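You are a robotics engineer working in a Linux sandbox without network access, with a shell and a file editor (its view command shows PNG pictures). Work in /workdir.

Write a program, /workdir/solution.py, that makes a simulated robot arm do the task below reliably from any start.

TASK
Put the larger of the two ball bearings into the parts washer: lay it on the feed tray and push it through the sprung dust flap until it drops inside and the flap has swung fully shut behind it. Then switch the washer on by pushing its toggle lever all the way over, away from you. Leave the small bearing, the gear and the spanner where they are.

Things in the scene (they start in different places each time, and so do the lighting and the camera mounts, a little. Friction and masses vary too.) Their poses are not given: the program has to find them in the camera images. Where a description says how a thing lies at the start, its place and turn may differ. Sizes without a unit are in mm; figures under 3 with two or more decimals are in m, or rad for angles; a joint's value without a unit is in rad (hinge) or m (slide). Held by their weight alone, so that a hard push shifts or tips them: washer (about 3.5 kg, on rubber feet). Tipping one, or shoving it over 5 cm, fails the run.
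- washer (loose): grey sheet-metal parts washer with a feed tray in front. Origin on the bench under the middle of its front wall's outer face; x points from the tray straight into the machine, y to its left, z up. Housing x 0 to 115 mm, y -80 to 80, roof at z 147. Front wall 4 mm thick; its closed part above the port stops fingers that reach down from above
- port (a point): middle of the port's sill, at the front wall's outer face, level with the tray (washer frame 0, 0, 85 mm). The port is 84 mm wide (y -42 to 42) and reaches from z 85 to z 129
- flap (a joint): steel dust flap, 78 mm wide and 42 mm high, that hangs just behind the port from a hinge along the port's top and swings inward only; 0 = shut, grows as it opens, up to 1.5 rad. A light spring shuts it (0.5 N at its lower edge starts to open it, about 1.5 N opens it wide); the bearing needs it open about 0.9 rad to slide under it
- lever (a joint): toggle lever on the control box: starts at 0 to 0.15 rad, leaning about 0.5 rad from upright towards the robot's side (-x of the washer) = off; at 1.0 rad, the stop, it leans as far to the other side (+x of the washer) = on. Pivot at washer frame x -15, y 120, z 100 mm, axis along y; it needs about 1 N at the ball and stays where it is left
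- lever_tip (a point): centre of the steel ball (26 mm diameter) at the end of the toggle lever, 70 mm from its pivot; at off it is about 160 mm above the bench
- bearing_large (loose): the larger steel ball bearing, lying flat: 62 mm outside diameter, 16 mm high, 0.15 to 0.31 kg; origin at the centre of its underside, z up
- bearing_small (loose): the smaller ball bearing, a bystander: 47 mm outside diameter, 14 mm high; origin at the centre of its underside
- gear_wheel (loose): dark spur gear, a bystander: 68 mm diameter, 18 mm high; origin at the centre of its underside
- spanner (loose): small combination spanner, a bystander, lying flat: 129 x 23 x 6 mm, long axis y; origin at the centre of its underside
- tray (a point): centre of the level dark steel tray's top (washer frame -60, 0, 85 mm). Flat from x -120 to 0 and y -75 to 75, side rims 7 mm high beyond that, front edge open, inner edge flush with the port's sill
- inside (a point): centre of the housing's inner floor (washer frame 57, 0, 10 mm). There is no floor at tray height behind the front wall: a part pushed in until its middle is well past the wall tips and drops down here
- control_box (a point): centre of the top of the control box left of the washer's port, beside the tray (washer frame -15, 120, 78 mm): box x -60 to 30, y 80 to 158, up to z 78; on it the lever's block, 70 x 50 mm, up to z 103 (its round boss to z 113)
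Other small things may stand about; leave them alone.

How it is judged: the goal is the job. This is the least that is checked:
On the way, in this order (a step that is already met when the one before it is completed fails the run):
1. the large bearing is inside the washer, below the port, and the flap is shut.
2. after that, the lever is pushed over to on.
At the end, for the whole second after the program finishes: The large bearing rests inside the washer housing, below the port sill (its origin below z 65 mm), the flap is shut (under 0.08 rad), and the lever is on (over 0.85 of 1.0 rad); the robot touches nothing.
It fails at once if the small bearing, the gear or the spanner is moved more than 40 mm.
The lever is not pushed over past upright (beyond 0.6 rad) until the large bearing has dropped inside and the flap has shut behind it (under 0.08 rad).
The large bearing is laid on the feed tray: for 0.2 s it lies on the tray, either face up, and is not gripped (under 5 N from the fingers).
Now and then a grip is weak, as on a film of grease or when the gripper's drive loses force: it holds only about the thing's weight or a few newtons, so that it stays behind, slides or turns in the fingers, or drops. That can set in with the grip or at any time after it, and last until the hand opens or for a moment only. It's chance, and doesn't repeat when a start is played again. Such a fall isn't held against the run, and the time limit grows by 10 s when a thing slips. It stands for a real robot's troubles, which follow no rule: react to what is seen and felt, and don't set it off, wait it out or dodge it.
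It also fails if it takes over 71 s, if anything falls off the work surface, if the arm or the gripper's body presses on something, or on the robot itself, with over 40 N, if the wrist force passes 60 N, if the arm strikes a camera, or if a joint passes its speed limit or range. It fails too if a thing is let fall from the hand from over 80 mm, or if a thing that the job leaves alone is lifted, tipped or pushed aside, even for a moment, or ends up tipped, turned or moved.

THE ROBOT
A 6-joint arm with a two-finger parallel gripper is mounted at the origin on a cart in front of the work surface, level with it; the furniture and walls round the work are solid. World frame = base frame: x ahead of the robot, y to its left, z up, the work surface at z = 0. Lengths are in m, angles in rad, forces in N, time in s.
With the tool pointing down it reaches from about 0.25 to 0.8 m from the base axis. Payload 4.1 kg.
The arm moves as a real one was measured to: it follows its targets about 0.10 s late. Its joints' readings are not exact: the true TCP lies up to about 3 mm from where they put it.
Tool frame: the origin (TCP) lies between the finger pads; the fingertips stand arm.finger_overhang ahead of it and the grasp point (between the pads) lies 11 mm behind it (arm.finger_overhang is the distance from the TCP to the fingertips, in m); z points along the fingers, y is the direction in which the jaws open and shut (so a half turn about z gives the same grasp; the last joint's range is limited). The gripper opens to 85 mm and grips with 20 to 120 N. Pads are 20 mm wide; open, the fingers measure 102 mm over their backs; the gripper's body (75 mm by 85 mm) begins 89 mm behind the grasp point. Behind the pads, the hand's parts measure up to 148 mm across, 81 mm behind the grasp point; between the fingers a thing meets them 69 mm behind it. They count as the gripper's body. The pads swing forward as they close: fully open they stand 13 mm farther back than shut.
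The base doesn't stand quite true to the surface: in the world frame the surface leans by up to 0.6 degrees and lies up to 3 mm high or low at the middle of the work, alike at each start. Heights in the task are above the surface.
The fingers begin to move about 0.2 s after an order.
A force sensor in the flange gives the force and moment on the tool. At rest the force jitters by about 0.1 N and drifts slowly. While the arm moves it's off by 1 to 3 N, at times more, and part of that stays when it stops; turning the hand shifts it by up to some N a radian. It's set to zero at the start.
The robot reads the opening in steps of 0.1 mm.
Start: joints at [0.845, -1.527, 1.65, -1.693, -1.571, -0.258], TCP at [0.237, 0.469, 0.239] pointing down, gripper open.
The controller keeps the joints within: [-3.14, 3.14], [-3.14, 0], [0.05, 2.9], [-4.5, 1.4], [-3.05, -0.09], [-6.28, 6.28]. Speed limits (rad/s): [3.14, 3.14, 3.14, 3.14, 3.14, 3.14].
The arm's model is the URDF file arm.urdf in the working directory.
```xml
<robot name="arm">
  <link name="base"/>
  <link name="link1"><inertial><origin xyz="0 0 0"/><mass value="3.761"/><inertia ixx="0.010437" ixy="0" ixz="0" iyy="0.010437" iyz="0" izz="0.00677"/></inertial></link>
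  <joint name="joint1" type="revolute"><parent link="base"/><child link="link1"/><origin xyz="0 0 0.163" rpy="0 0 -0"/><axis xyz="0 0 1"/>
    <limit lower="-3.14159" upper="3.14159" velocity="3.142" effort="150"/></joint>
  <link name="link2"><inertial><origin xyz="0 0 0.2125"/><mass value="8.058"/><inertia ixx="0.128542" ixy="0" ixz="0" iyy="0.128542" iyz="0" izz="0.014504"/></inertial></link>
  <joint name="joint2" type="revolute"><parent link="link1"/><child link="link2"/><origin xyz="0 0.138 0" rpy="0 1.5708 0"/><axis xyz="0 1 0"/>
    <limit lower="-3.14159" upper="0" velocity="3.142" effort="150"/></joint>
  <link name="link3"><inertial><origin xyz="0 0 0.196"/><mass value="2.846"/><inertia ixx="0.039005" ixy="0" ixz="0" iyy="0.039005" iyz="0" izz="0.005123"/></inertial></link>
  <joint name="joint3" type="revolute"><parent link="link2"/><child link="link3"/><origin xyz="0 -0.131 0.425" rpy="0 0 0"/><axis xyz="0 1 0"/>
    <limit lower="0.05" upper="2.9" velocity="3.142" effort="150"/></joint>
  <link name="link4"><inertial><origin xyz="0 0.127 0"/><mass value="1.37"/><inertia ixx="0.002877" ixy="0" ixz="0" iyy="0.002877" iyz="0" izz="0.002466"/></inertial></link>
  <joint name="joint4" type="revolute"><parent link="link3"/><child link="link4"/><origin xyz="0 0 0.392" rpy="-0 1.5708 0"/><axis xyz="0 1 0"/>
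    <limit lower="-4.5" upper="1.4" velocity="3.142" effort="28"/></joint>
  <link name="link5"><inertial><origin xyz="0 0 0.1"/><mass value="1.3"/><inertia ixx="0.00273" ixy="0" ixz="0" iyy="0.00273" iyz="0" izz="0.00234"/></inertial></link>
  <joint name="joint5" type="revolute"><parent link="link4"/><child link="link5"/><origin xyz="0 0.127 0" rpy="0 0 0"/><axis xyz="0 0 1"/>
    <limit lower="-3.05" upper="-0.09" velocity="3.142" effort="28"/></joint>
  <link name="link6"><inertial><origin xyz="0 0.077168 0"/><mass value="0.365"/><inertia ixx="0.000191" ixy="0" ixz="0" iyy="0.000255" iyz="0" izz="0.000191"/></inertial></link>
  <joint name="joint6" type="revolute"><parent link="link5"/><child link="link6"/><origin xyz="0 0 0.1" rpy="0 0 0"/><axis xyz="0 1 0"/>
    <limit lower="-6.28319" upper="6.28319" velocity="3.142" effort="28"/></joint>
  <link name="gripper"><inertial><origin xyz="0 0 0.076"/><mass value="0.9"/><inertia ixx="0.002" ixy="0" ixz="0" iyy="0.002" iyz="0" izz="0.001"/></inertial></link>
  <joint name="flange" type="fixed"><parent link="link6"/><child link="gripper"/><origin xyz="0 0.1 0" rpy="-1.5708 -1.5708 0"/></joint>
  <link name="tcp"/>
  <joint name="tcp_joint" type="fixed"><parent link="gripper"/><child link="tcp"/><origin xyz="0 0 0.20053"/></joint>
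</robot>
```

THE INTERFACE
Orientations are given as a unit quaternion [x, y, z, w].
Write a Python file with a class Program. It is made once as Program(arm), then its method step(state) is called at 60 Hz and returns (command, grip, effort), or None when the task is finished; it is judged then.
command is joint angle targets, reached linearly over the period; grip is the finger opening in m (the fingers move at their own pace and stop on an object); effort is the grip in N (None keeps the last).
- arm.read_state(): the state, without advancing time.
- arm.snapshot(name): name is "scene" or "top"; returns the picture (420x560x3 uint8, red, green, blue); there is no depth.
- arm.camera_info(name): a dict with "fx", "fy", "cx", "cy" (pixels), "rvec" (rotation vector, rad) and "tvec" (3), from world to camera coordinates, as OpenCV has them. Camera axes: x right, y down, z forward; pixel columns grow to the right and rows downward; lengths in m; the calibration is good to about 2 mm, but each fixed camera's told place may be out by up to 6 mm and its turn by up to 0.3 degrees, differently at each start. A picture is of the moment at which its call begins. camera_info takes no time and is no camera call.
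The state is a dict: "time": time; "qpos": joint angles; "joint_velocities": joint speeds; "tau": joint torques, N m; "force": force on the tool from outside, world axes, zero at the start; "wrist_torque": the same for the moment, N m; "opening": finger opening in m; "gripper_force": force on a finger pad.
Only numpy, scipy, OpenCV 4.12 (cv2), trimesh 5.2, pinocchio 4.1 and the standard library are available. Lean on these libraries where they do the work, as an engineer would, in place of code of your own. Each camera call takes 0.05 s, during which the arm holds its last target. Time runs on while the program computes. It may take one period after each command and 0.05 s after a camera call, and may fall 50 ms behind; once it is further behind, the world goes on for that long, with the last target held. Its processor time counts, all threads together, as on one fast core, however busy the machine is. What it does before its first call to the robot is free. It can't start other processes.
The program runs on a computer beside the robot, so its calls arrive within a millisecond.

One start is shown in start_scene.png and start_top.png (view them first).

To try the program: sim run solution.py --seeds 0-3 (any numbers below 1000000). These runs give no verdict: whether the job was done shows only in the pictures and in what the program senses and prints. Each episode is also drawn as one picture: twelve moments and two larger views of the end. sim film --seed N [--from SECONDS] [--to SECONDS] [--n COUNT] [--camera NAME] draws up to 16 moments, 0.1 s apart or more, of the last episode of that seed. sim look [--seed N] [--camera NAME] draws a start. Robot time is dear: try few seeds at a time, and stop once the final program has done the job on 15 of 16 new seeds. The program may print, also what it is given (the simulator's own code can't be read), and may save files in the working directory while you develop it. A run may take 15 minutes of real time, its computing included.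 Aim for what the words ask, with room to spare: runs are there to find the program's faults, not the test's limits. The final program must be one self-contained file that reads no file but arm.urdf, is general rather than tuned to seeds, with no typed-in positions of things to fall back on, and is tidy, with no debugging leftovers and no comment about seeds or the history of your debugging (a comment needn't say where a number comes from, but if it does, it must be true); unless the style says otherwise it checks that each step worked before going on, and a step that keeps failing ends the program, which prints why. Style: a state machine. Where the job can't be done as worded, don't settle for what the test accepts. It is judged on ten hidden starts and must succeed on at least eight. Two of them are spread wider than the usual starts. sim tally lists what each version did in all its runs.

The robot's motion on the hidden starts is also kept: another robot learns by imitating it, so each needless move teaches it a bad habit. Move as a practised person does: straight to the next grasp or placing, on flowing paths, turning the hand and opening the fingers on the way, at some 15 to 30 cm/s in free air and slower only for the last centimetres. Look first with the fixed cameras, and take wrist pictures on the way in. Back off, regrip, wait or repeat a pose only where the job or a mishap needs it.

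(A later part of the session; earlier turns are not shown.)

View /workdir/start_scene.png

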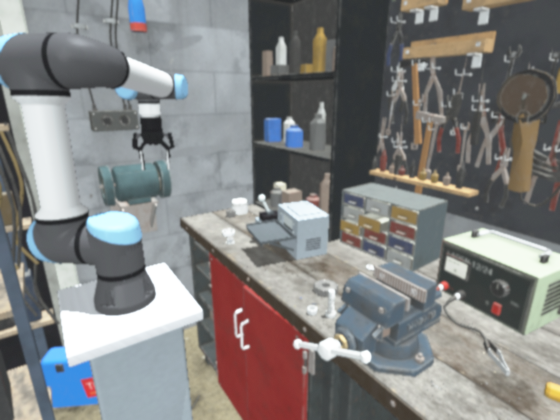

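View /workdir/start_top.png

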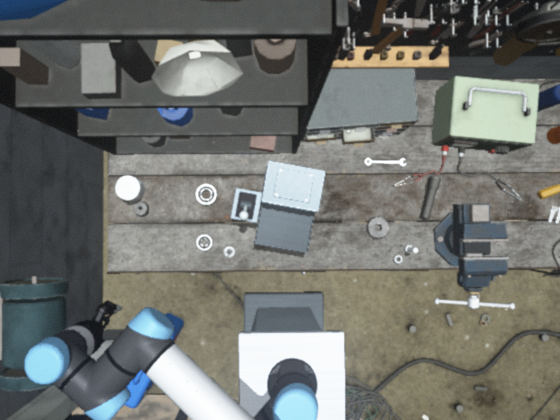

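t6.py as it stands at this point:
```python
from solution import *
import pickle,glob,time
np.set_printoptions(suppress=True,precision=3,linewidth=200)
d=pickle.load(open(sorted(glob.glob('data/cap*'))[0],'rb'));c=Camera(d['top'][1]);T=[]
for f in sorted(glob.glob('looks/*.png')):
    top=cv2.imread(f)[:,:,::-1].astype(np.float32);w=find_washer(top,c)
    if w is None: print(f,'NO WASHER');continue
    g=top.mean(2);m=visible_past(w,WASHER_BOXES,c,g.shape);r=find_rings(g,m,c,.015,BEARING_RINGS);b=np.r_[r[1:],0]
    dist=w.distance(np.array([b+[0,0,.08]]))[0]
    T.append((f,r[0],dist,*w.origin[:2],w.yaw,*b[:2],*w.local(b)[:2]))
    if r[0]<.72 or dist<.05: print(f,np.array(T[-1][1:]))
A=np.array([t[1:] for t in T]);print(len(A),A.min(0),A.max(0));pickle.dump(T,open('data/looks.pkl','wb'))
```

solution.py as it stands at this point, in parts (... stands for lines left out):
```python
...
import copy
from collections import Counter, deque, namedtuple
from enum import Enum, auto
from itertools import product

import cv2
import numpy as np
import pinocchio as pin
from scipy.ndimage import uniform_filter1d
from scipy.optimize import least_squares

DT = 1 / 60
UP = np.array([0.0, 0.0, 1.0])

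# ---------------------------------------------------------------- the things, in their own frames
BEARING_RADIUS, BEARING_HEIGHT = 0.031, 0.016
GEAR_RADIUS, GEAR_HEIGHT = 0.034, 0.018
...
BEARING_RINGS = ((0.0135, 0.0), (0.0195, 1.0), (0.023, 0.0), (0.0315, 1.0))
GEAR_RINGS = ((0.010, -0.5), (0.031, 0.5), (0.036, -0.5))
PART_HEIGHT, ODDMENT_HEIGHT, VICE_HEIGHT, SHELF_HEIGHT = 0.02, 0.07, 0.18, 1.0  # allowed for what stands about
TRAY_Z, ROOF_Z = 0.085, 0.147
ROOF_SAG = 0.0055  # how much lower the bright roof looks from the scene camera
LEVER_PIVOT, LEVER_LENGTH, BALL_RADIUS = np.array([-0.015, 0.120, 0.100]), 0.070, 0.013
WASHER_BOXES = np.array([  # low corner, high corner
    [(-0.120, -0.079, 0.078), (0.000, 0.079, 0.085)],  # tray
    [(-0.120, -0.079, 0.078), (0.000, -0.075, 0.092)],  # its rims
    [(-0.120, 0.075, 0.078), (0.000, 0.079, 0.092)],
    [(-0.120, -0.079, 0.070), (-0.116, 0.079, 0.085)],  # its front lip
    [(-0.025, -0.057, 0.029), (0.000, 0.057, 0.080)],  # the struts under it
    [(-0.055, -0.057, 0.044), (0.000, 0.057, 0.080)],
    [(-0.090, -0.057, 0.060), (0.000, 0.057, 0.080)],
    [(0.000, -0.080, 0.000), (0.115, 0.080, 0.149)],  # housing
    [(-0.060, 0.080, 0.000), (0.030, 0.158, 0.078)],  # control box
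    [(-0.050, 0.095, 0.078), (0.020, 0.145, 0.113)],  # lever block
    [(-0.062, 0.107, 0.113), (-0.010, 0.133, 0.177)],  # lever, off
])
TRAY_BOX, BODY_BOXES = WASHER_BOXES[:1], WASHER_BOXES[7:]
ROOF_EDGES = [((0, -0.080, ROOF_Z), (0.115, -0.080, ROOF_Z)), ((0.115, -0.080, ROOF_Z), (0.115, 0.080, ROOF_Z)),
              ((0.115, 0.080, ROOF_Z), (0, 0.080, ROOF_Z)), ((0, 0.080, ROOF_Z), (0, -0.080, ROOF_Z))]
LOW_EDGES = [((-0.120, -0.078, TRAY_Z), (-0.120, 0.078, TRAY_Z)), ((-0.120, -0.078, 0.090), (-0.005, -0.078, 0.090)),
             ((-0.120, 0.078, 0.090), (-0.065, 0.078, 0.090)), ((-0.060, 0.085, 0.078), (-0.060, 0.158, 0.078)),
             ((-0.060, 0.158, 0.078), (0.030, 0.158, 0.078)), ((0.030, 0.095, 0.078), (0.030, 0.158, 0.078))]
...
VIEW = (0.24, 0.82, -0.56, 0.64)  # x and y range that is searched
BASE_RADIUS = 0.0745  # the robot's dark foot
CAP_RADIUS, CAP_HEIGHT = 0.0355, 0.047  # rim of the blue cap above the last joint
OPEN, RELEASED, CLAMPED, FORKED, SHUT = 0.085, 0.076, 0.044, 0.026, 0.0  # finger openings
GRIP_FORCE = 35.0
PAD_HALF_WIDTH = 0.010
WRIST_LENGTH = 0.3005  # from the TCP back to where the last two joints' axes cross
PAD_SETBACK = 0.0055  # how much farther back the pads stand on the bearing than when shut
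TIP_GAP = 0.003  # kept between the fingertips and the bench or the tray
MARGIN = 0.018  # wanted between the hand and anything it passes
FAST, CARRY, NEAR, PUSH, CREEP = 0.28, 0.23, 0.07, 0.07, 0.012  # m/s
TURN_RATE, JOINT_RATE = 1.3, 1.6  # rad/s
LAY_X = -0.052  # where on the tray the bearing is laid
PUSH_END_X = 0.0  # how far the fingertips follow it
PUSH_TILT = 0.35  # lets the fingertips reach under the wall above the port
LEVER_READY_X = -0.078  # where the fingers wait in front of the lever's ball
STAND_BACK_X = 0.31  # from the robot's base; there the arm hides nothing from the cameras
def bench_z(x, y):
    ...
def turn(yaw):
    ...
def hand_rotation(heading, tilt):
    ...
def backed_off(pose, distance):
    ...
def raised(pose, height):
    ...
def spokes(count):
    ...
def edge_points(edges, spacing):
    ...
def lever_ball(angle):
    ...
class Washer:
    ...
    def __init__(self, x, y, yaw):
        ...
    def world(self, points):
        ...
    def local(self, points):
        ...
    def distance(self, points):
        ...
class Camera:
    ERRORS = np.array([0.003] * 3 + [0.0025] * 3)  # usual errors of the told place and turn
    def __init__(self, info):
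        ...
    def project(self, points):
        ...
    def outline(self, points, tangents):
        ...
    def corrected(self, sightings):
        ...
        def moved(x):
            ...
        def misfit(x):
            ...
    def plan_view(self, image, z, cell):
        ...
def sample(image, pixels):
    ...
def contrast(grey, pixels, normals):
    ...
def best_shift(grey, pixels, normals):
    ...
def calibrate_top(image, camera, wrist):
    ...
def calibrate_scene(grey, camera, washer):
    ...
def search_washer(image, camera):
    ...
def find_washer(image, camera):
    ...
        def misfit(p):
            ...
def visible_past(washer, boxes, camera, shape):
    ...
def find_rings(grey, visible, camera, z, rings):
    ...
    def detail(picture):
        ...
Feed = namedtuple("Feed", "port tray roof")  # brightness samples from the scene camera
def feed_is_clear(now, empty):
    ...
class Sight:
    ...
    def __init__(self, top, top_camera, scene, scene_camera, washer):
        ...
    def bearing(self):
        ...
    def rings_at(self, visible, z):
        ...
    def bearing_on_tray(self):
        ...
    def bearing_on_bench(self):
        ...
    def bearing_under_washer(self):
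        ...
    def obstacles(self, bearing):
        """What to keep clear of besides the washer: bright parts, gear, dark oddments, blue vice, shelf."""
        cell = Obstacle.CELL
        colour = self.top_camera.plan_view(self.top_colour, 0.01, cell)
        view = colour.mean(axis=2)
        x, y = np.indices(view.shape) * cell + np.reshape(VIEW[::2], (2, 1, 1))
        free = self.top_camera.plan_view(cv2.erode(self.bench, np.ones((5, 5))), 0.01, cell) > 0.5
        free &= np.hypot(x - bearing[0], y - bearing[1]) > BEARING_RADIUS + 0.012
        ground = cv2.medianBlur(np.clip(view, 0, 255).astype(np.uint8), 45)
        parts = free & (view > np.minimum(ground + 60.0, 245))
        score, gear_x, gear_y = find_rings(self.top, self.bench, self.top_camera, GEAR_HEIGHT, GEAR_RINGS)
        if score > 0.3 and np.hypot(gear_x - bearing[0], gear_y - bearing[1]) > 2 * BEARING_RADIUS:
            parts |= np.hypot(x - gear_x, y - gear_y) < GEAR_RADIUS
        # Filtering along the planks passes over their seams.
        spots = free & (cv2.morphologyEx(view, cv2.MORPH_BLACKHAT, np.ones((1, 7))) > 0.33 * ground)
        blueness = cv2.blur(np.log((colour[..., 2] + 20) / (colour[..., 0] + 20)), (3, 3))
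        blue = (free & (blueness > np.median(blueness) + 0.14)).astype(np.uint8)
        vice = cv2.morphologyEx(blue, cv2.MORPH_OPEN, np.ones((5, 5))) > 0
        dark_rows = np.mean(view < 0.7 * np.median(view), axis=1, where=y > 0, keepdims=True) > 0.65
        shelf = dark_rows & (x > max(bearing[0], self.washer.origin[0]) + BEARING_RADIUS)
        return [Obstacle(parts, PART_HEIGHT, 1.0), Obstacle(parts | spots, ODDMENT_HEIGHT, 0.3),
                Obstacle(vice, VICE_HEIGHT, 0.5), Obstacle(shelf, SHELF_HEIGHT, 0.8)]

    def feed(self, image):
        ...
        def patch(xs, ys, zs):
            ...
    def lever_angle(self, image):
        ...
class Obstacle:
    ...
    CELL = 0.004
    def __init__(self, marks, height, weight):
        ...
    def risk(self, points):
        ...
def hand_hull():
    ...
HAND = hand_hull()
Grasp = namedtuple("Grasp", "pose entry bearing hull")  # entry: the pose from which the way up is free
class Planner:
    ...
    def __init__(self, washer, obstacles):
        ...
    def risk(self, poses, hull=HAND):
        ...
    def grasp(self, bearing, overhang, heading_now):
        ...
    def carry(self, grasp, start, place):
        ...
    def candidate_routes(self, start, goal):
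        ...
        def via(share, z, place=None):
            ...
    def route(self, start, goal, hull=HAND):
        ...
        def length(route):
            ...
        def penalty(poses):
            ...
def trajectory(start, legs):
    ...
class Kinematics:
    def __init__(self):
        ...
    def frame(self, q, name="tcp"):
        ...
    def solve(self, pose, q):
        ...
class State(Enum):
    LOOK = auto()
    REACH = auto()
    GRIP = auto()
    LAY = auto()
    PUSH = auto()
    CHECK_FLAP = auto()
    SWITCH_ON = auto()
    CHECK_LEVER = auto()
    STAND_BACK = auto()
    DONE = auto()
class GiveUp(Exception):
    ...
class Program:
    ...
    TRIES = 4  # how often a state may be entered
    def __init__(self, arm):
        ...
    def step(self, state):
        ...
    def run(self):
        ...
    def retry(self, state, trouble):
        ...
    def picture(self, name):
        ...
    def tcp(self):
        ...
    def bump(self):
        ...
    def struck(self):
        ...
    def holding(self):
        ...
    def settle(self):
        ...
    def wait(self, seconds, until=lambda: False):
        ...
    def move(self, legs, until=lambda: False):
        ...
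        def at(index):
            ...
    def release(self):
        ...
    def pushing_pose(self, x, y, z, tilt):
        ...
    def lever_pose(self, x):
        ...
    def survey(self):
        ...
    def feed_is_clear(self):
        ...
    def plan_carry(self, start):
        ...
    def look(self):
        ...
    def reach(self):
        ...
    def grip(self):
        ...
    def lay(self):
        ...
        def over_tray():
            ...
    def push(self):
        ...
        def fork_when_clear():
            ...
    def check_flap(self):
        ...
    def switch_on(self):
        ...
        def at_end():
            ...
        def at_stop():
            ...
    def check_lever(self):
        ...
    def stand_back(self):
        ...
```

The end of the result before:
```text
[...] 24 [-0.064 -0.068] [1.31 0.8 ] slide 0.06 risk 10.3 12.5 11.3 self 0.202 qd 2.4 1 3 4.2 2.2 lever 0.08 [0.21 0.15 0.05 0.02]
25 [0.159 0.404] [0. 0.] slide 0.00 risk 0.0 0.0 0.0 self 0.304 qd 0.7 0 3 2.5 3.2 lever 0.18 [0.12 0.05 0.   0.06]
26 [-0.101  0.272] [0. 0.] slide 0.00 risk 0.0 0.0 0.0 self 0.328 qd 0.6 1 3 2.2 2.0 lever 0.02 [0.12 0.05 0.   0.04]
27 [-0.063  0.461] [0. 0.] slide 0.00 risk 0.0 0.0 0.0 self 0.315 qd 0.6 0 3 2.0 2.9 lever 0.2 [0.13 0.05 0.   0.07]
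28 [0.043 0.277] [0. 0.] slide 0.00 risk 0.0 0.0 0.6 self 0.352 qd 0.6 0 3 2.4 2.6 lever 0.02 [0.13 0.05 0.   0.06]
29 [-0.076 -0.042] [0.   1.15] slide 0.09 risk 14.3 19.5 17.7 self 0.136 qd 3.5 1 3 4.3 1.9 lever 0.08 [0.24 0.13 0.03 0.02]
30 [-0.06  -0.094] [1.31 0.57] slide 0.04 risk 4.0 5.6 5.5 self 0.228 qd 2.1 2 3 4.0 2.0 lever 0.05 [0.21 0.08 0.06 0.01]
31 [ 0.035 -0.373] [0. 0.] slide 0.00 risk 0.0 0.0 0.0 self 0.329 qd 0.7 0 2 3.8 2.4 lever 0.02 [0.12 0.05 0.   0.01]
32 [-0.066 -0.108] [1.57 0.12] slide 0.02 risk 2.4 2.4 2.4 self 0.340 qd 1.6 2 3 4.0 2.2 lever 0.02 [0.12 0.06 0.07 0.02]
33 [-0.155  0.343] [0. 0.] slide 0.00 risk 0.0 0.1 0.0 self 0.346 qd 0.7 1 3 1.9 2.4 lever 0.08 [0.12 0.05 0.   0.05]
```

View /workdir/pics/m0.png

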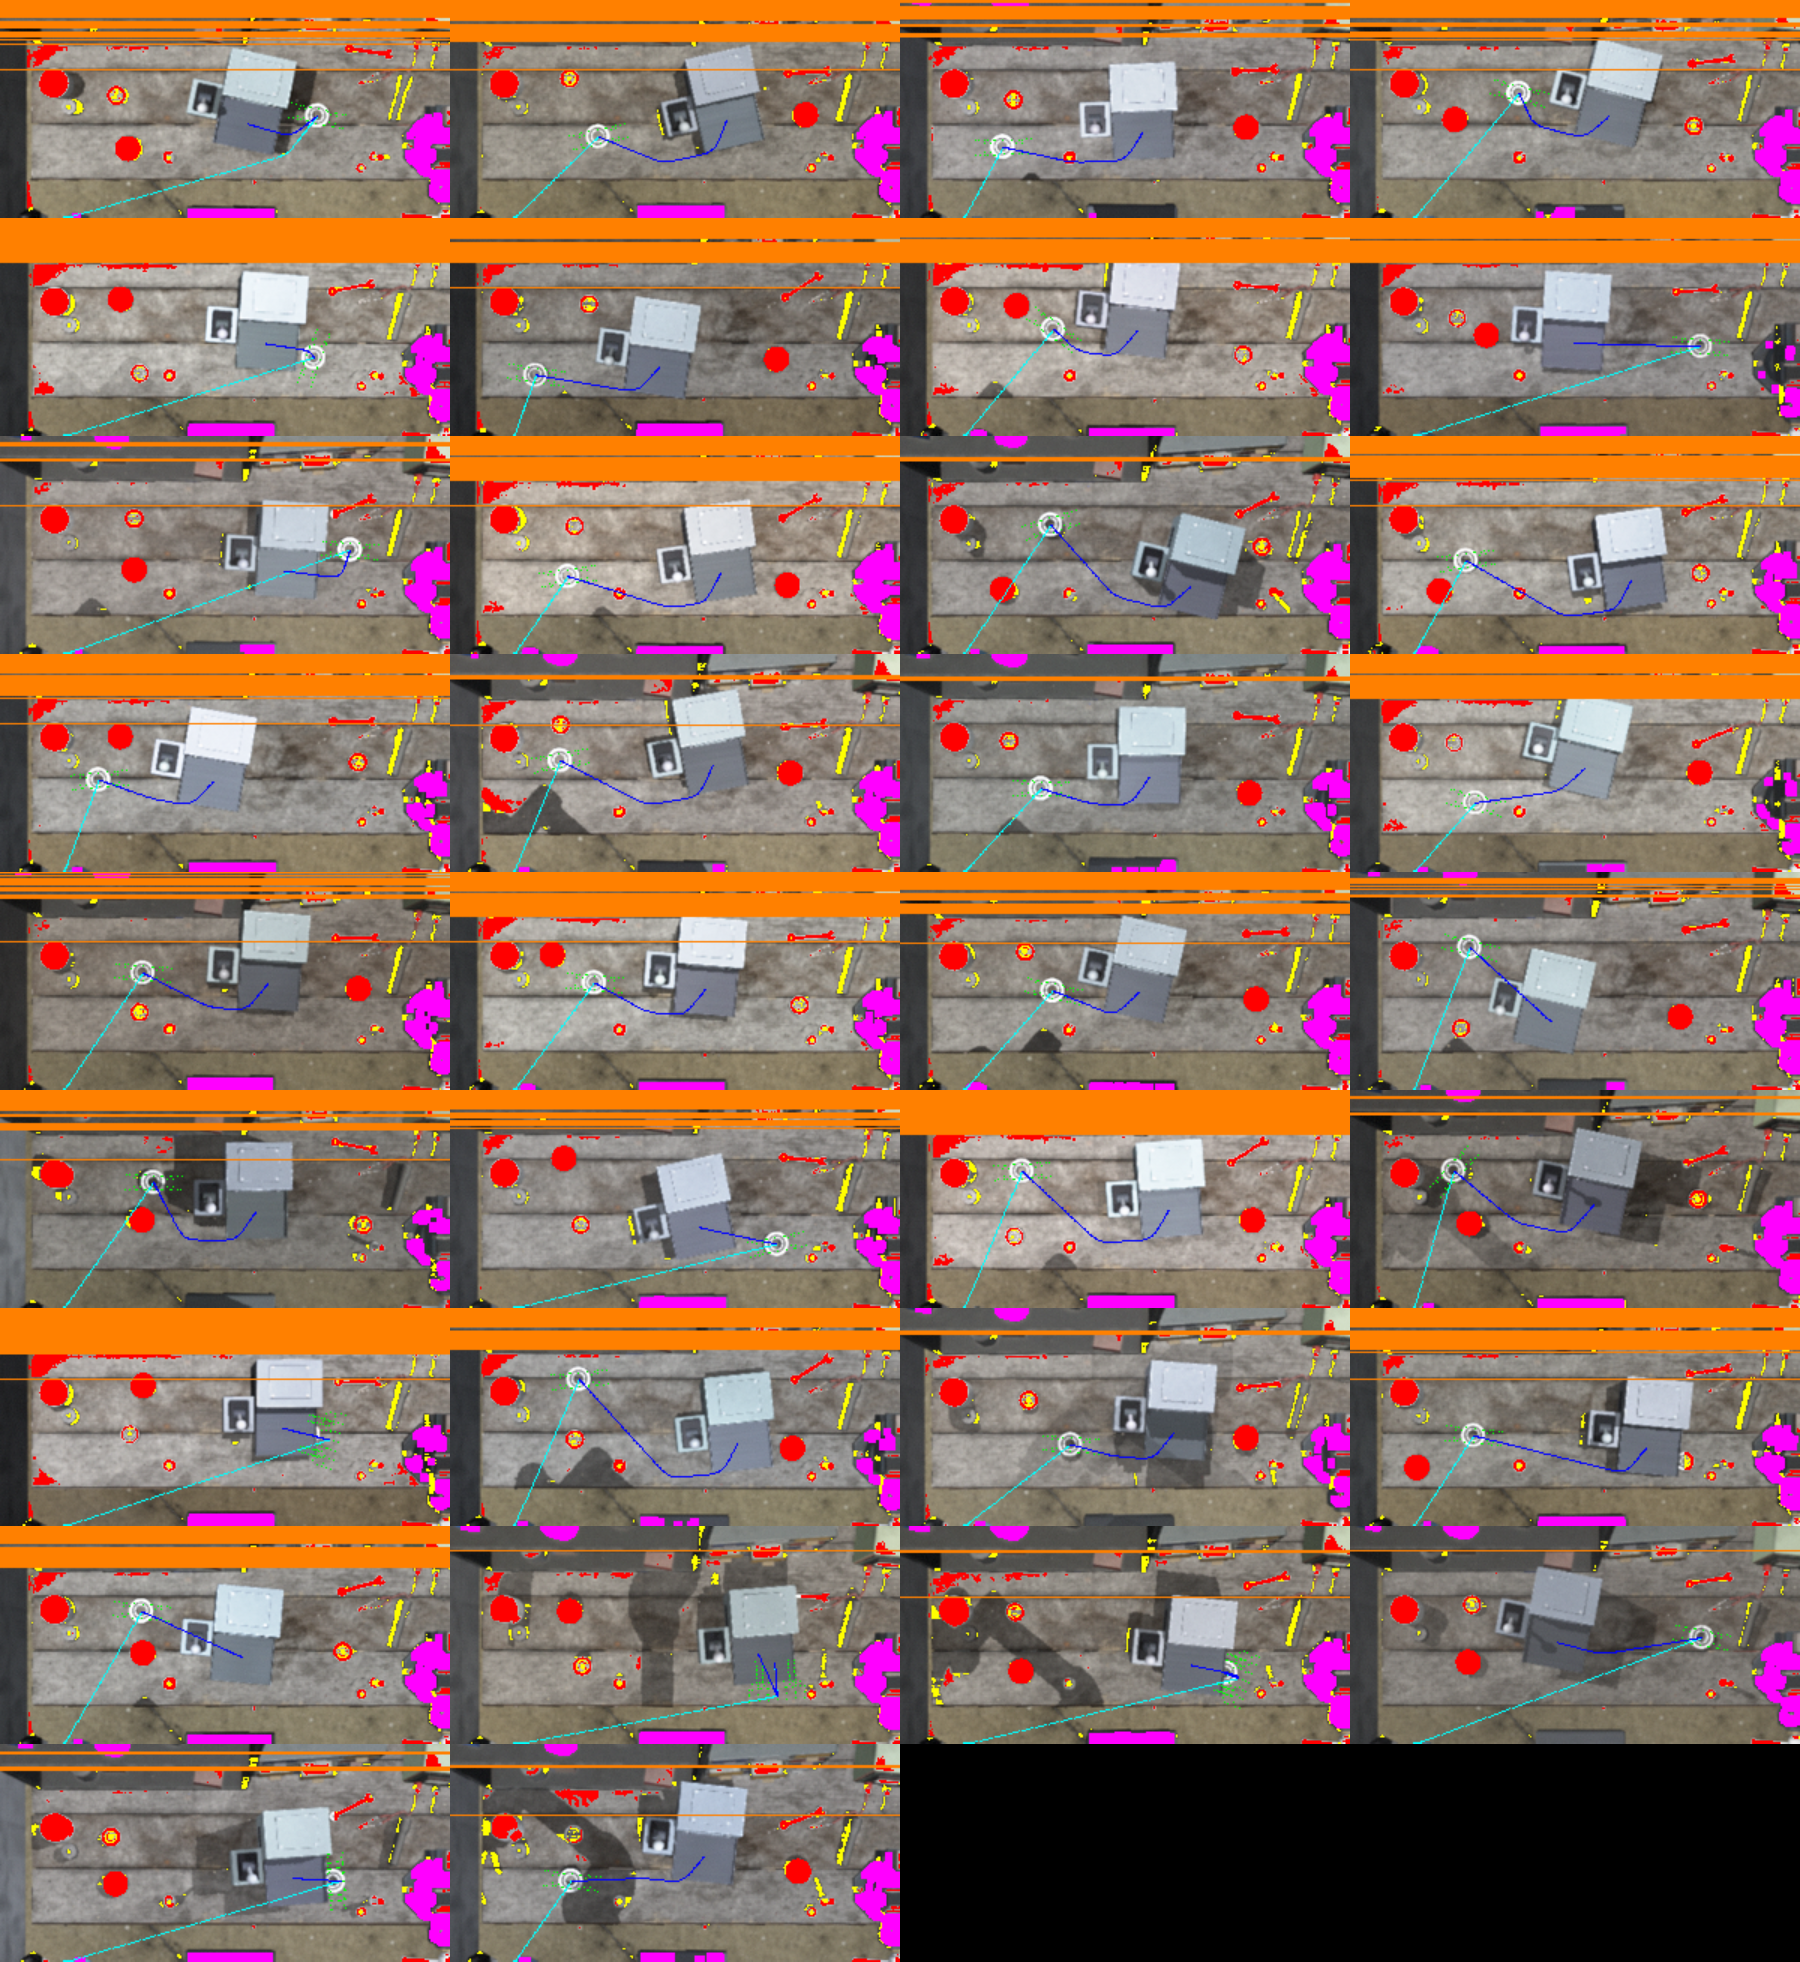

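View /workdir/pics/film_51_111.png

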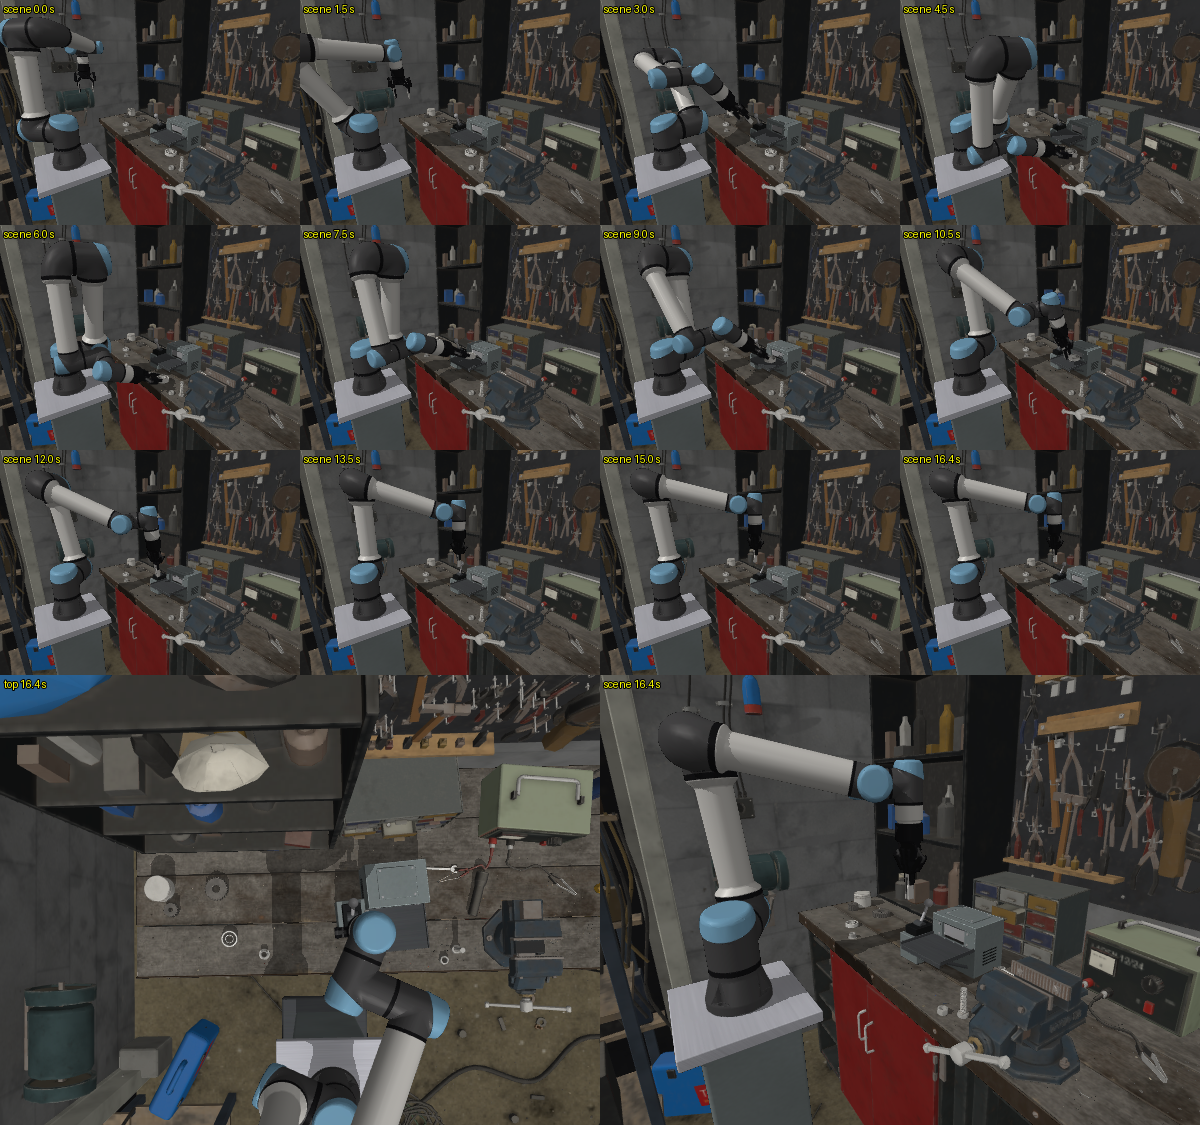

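```bash
cd /workdir; python - <<'E'
s=open('solution.py').read()
i=s.index("        dark_rows =");j=s.index("        return [Obstacle(parts")
s=s[:i]+"""        # The shelf on the left begins at the sharpest lasting drop in brightness behind the things.
        profile = median_filter(np.median(view[:, y[0] > 0.1], axis=1), 7)
        drops = np.where(x[:-2, 0] > max(bearing[0], self.washer.origin[0]), profile[:-2] - profile[2:], 0)
        shelf = x > x[drops.argmax() + 1, 0]
"""+s[j:]
s=s.replace("import uniform_filter1d","import median_filter, uniform_filter1d")
open('solution.py','w').write(s)
E
python - <<'E'
from solution import *
import pickle,glob
K=Kinematics();o=[]
for f in sorted(glob.glob('data/cap*')):
    d=pickle.load(open(f,'rb'));top=d['top'][0].astype(np.float32);sc=d['scene'][0].astype(np.float32)
    c=calibrate_top(top,Camera(d['top'][1]),K.frame(d['state']['qpos'],'link6').translation)
    w=find_washer(top,c);s=Sight(top,c,sc,calibrate_scene(sc.mean(2),Camera(d['scene'][1]),w),w);b=s.bearing()
    o.append(round(VIEW[0]+.004*np.argmax(s.obstacles(b)[3].map[:,0]==0),3))
print(np.array(o));o=[]
for f in sorted(glob.glob('looks/*.png')):
    top=cv2.imread(f)[:,:,::-1].astype(np.float32);w=Washer(*search_washer(top,c));s=Sight(top,c,sc,None,w)
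    o.append(round(VIEW[0]+.004*np.argmax(s.obstacles([.5,.3,0])[3].map[:,0]==0),3))
print(np.sort(o)[[0,1,2,3,100,-3,-2,-1]])
E
cat solution.py wrap.txt > dev.py; sim run dev.py --seeds 1000-1007 | grep -v peaks -h; 
```

```text
[0.7   0.7   0.7   0.7   0.7   0.7   0.7   0.7   0.7   0.7   0.696 0.7
 0.7   0.696 0.7   0.7   0.7   0.7   0.696 0.696 0.7   0.7   0.7   0.7
 0.696 0.7   0.696 0.696 0.7   0.7   0.696 0.7   0.696 0.704]
[0.6   0.62  0.624 0.68  0.708 0.732 0.732 0.732]
seed 1000: ran (13.81 s, 0.17 s of it while the program computed)
  printed:
    washer [ 0.512 -0.044 -0.002] -0.16 bearing [-0.015  0.331  0.002] grasp [0. 0.]
    tray_z 84.0
    lever stop at 0.0
    lever seen 0.9750000000000001
    Done: the bearing is in the washer, the flap is shut and the lever is on.
    LOOK@0.0 REACH@0.0 GRIP@2.6 LAY@3.1 PUSH@6.5 CHECK_FLAP@8.9 SWITCH_ON@10.2 CHECK_LEVER@11.7 [('REACH', 0.21)] data/run_16925_5140.pkl
seed 1001: ran (14.14 s, 0.16 s of it while the program computed)
  printed:
    washer [ 0.535 -0.125 -0.002] 0.16 bearing [0.02  0.384 0.002] grasp [0. 0.]
    tray_z 83.7
    lever stop at 1.3
    lever seen 0.9750000000000001
    Done: the bearing is in the washer, the flap is shut and the lever is on.
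    LOOK@0.0 REACH@0.0 GRIP@2.5 LAY@2.9 PUSH@6.7 CHECK_FLAP@9.1 SWITCH_ON@10.4 CHECK_LEVER@12.0 [('REACH', 0.2), ('GRIP', 0.06)] data/run_16932_5139.pkl
seed 1002: ran (14.0 s, 0.17 s of it while the program computed)
  printed:
    washer [ 0.524 -0.09  -0.002] -0.06 bearing [-0.02   0.398  0.002] grasp [0. 0.]
    tray_z 83.8
    lever stop at 0.9
    lever seen 1.0
    Done: the bearing is in the washer, the flap is shut and the lever is on.
    LOOK@0.0 REACH@0.0 GRIP@2.5 LAY@3.0 PUSH@6.6 CHECK_FLAP@9.0 SWITCH_ON@10.3 CHECK_LEVER@11.9 [('REACH', 0.21)] data/run_16929_5144.pkl
seed 1003: ran (13.83 s, 0.13 s of it while the program computed)
  printed:
    washer [ 0.498 -0.044 -0.002] 0.08 bearing [-0.04   0.367  0.002] grasp [0. 0.]
    tray_z 84.0
    lever stop at 3.5
    lever seen 0.9500000000000001
    Done: the bearing is in the washer, the flap is shut and the lever is on.
    LOOK@0.0 REACH@0.0 GRIP@2.2 LAY@2.7 PUSH@6.2 CHECK_FLAP@8.6 SWITCH_ON@9.9 CHECK_LEVER@11.7 [('REACH', 0.21), ('GRIP', 0.07)] data/run_16927_5142.pkl
seed 1004: ran (13.97 s, 0.17 s of it while the program computed)
  printed:
    washer [ 0.537 -0.058 -0.002] -0.07 bearing [0.001 0.29  0.001] grasp [0. 0.]
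    tray_z 83.8
    lever stop at 0.5
    lever seen 1.0
    Done: the bearing is in the washer, the flap is shut and the lever is on.
    LOOK@0.0 REACH@0.0 GRIP@2.7 LAY@3.2 PUSH@6.6 CHECK_FLAP@9.0 SWITCH_ON@10.3 CHECK_LEVER@11.9 [('REACH', 0.2)] data/run_16947_5171.pkl
seed 1005: ran (22.04 s, 0.33 s of it while the program computed)
  printed:
    washer [ 0.466  0.121 -0.001] 0.06 bearing [ 0.026 -0.446 -0.002] grasp [0.52 0.  ]
    5.1 s: the bearing slipped out of the fingers.
    tray_z 85.0
    washer [ 0.466  0.121 -0.001] 0.06 bearing [ 0.007 -0.415 -0.002] grasp [0. 0.]
    tray_z 84.2
    lever stop at 1.0
    lever seen 0.925
    Done: the bearing is in the washer, the flap is shut and the lever is on.
    LOOK@0.0 REACH@0.0 GRIP@4.2 LAY@4.7 STAND_BACK@5.1 LOOK@7.7 REACH@7.7 GRIP@10.7 LAY@11.2 PUSH@14.6 CHECK_FLAP@17.1 SWITCH_ON@18.3 CHECK_LEVER@19.9 [('REACH', 0.19), ('REACH', 0.2)] data/run_16968_5174.pkl
seed 1006: ran (14.3 s, 0.13 s of it while the program computed)
  printed:
    washer [ 0.512 -0.017 -0.002] -0.14 bearing [-0.054 -0.203 -0.001] grasp [0. 0.]
    tray_z 84.0
    lever stop at 1.5
    lever seen 1.0
    Done: the bearing is in the washer, the flap is shut and the lever is on.
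    LOOK@0.0 REACH@0.0 GRIP@3.8 LAY@4.2 PUSH@6.8 CHECK_FLAP@9.3 SWITCH_ON@10.6 CHECK_LEVER@12.2 [('REACH', 0.22)] data/run_16950_5187.pkl
seed 1007: ran (13.09 s, 0.19 s of it while the program computed)
  printed:
    washer [ 0.511  0.081 -0.001] -0.16 bearing [-0.091  0.231  0.001] grasp [0. 0.]
    tray_z 84.2
    lever stop at 1.4
    lever seen 0.9750000000000001
    Done: the bearing is in the washer, the flap is shut and the lever is on.
    LOOK@0.0 REACH@0.0 GRIP@2.3 LAY@2.8 PUSH@5.6 CHECK_FLAP@8.1 SWITCH_ON@9.3 CHECK_LEVER@11.0 [('REACH', 0.22)] data/run_16952_5195.pkl
seed 1000 drawn, picture: /workdir/pics/film_59_1000.png
seed 1001 drawn, picture: /workdir/pics/film_59_1001.png
seed 1002 drawn, picture: /workdir/pics/film_59_1002.png
seed 1003 drawn, picture: /workdir/pics/film_59_1003.png
seed 1004 drawn, picture: /workdir/pics/film_59_1004.png
seed 1005 drawn, picture: /workdir/pics/film_59_1005.png
seed 1006 drawn, picture: /workdir/pics/film_59_1006.png
seed 1007 drawn, picture: /workdir/pics/film_59_1007.png
8 run
```

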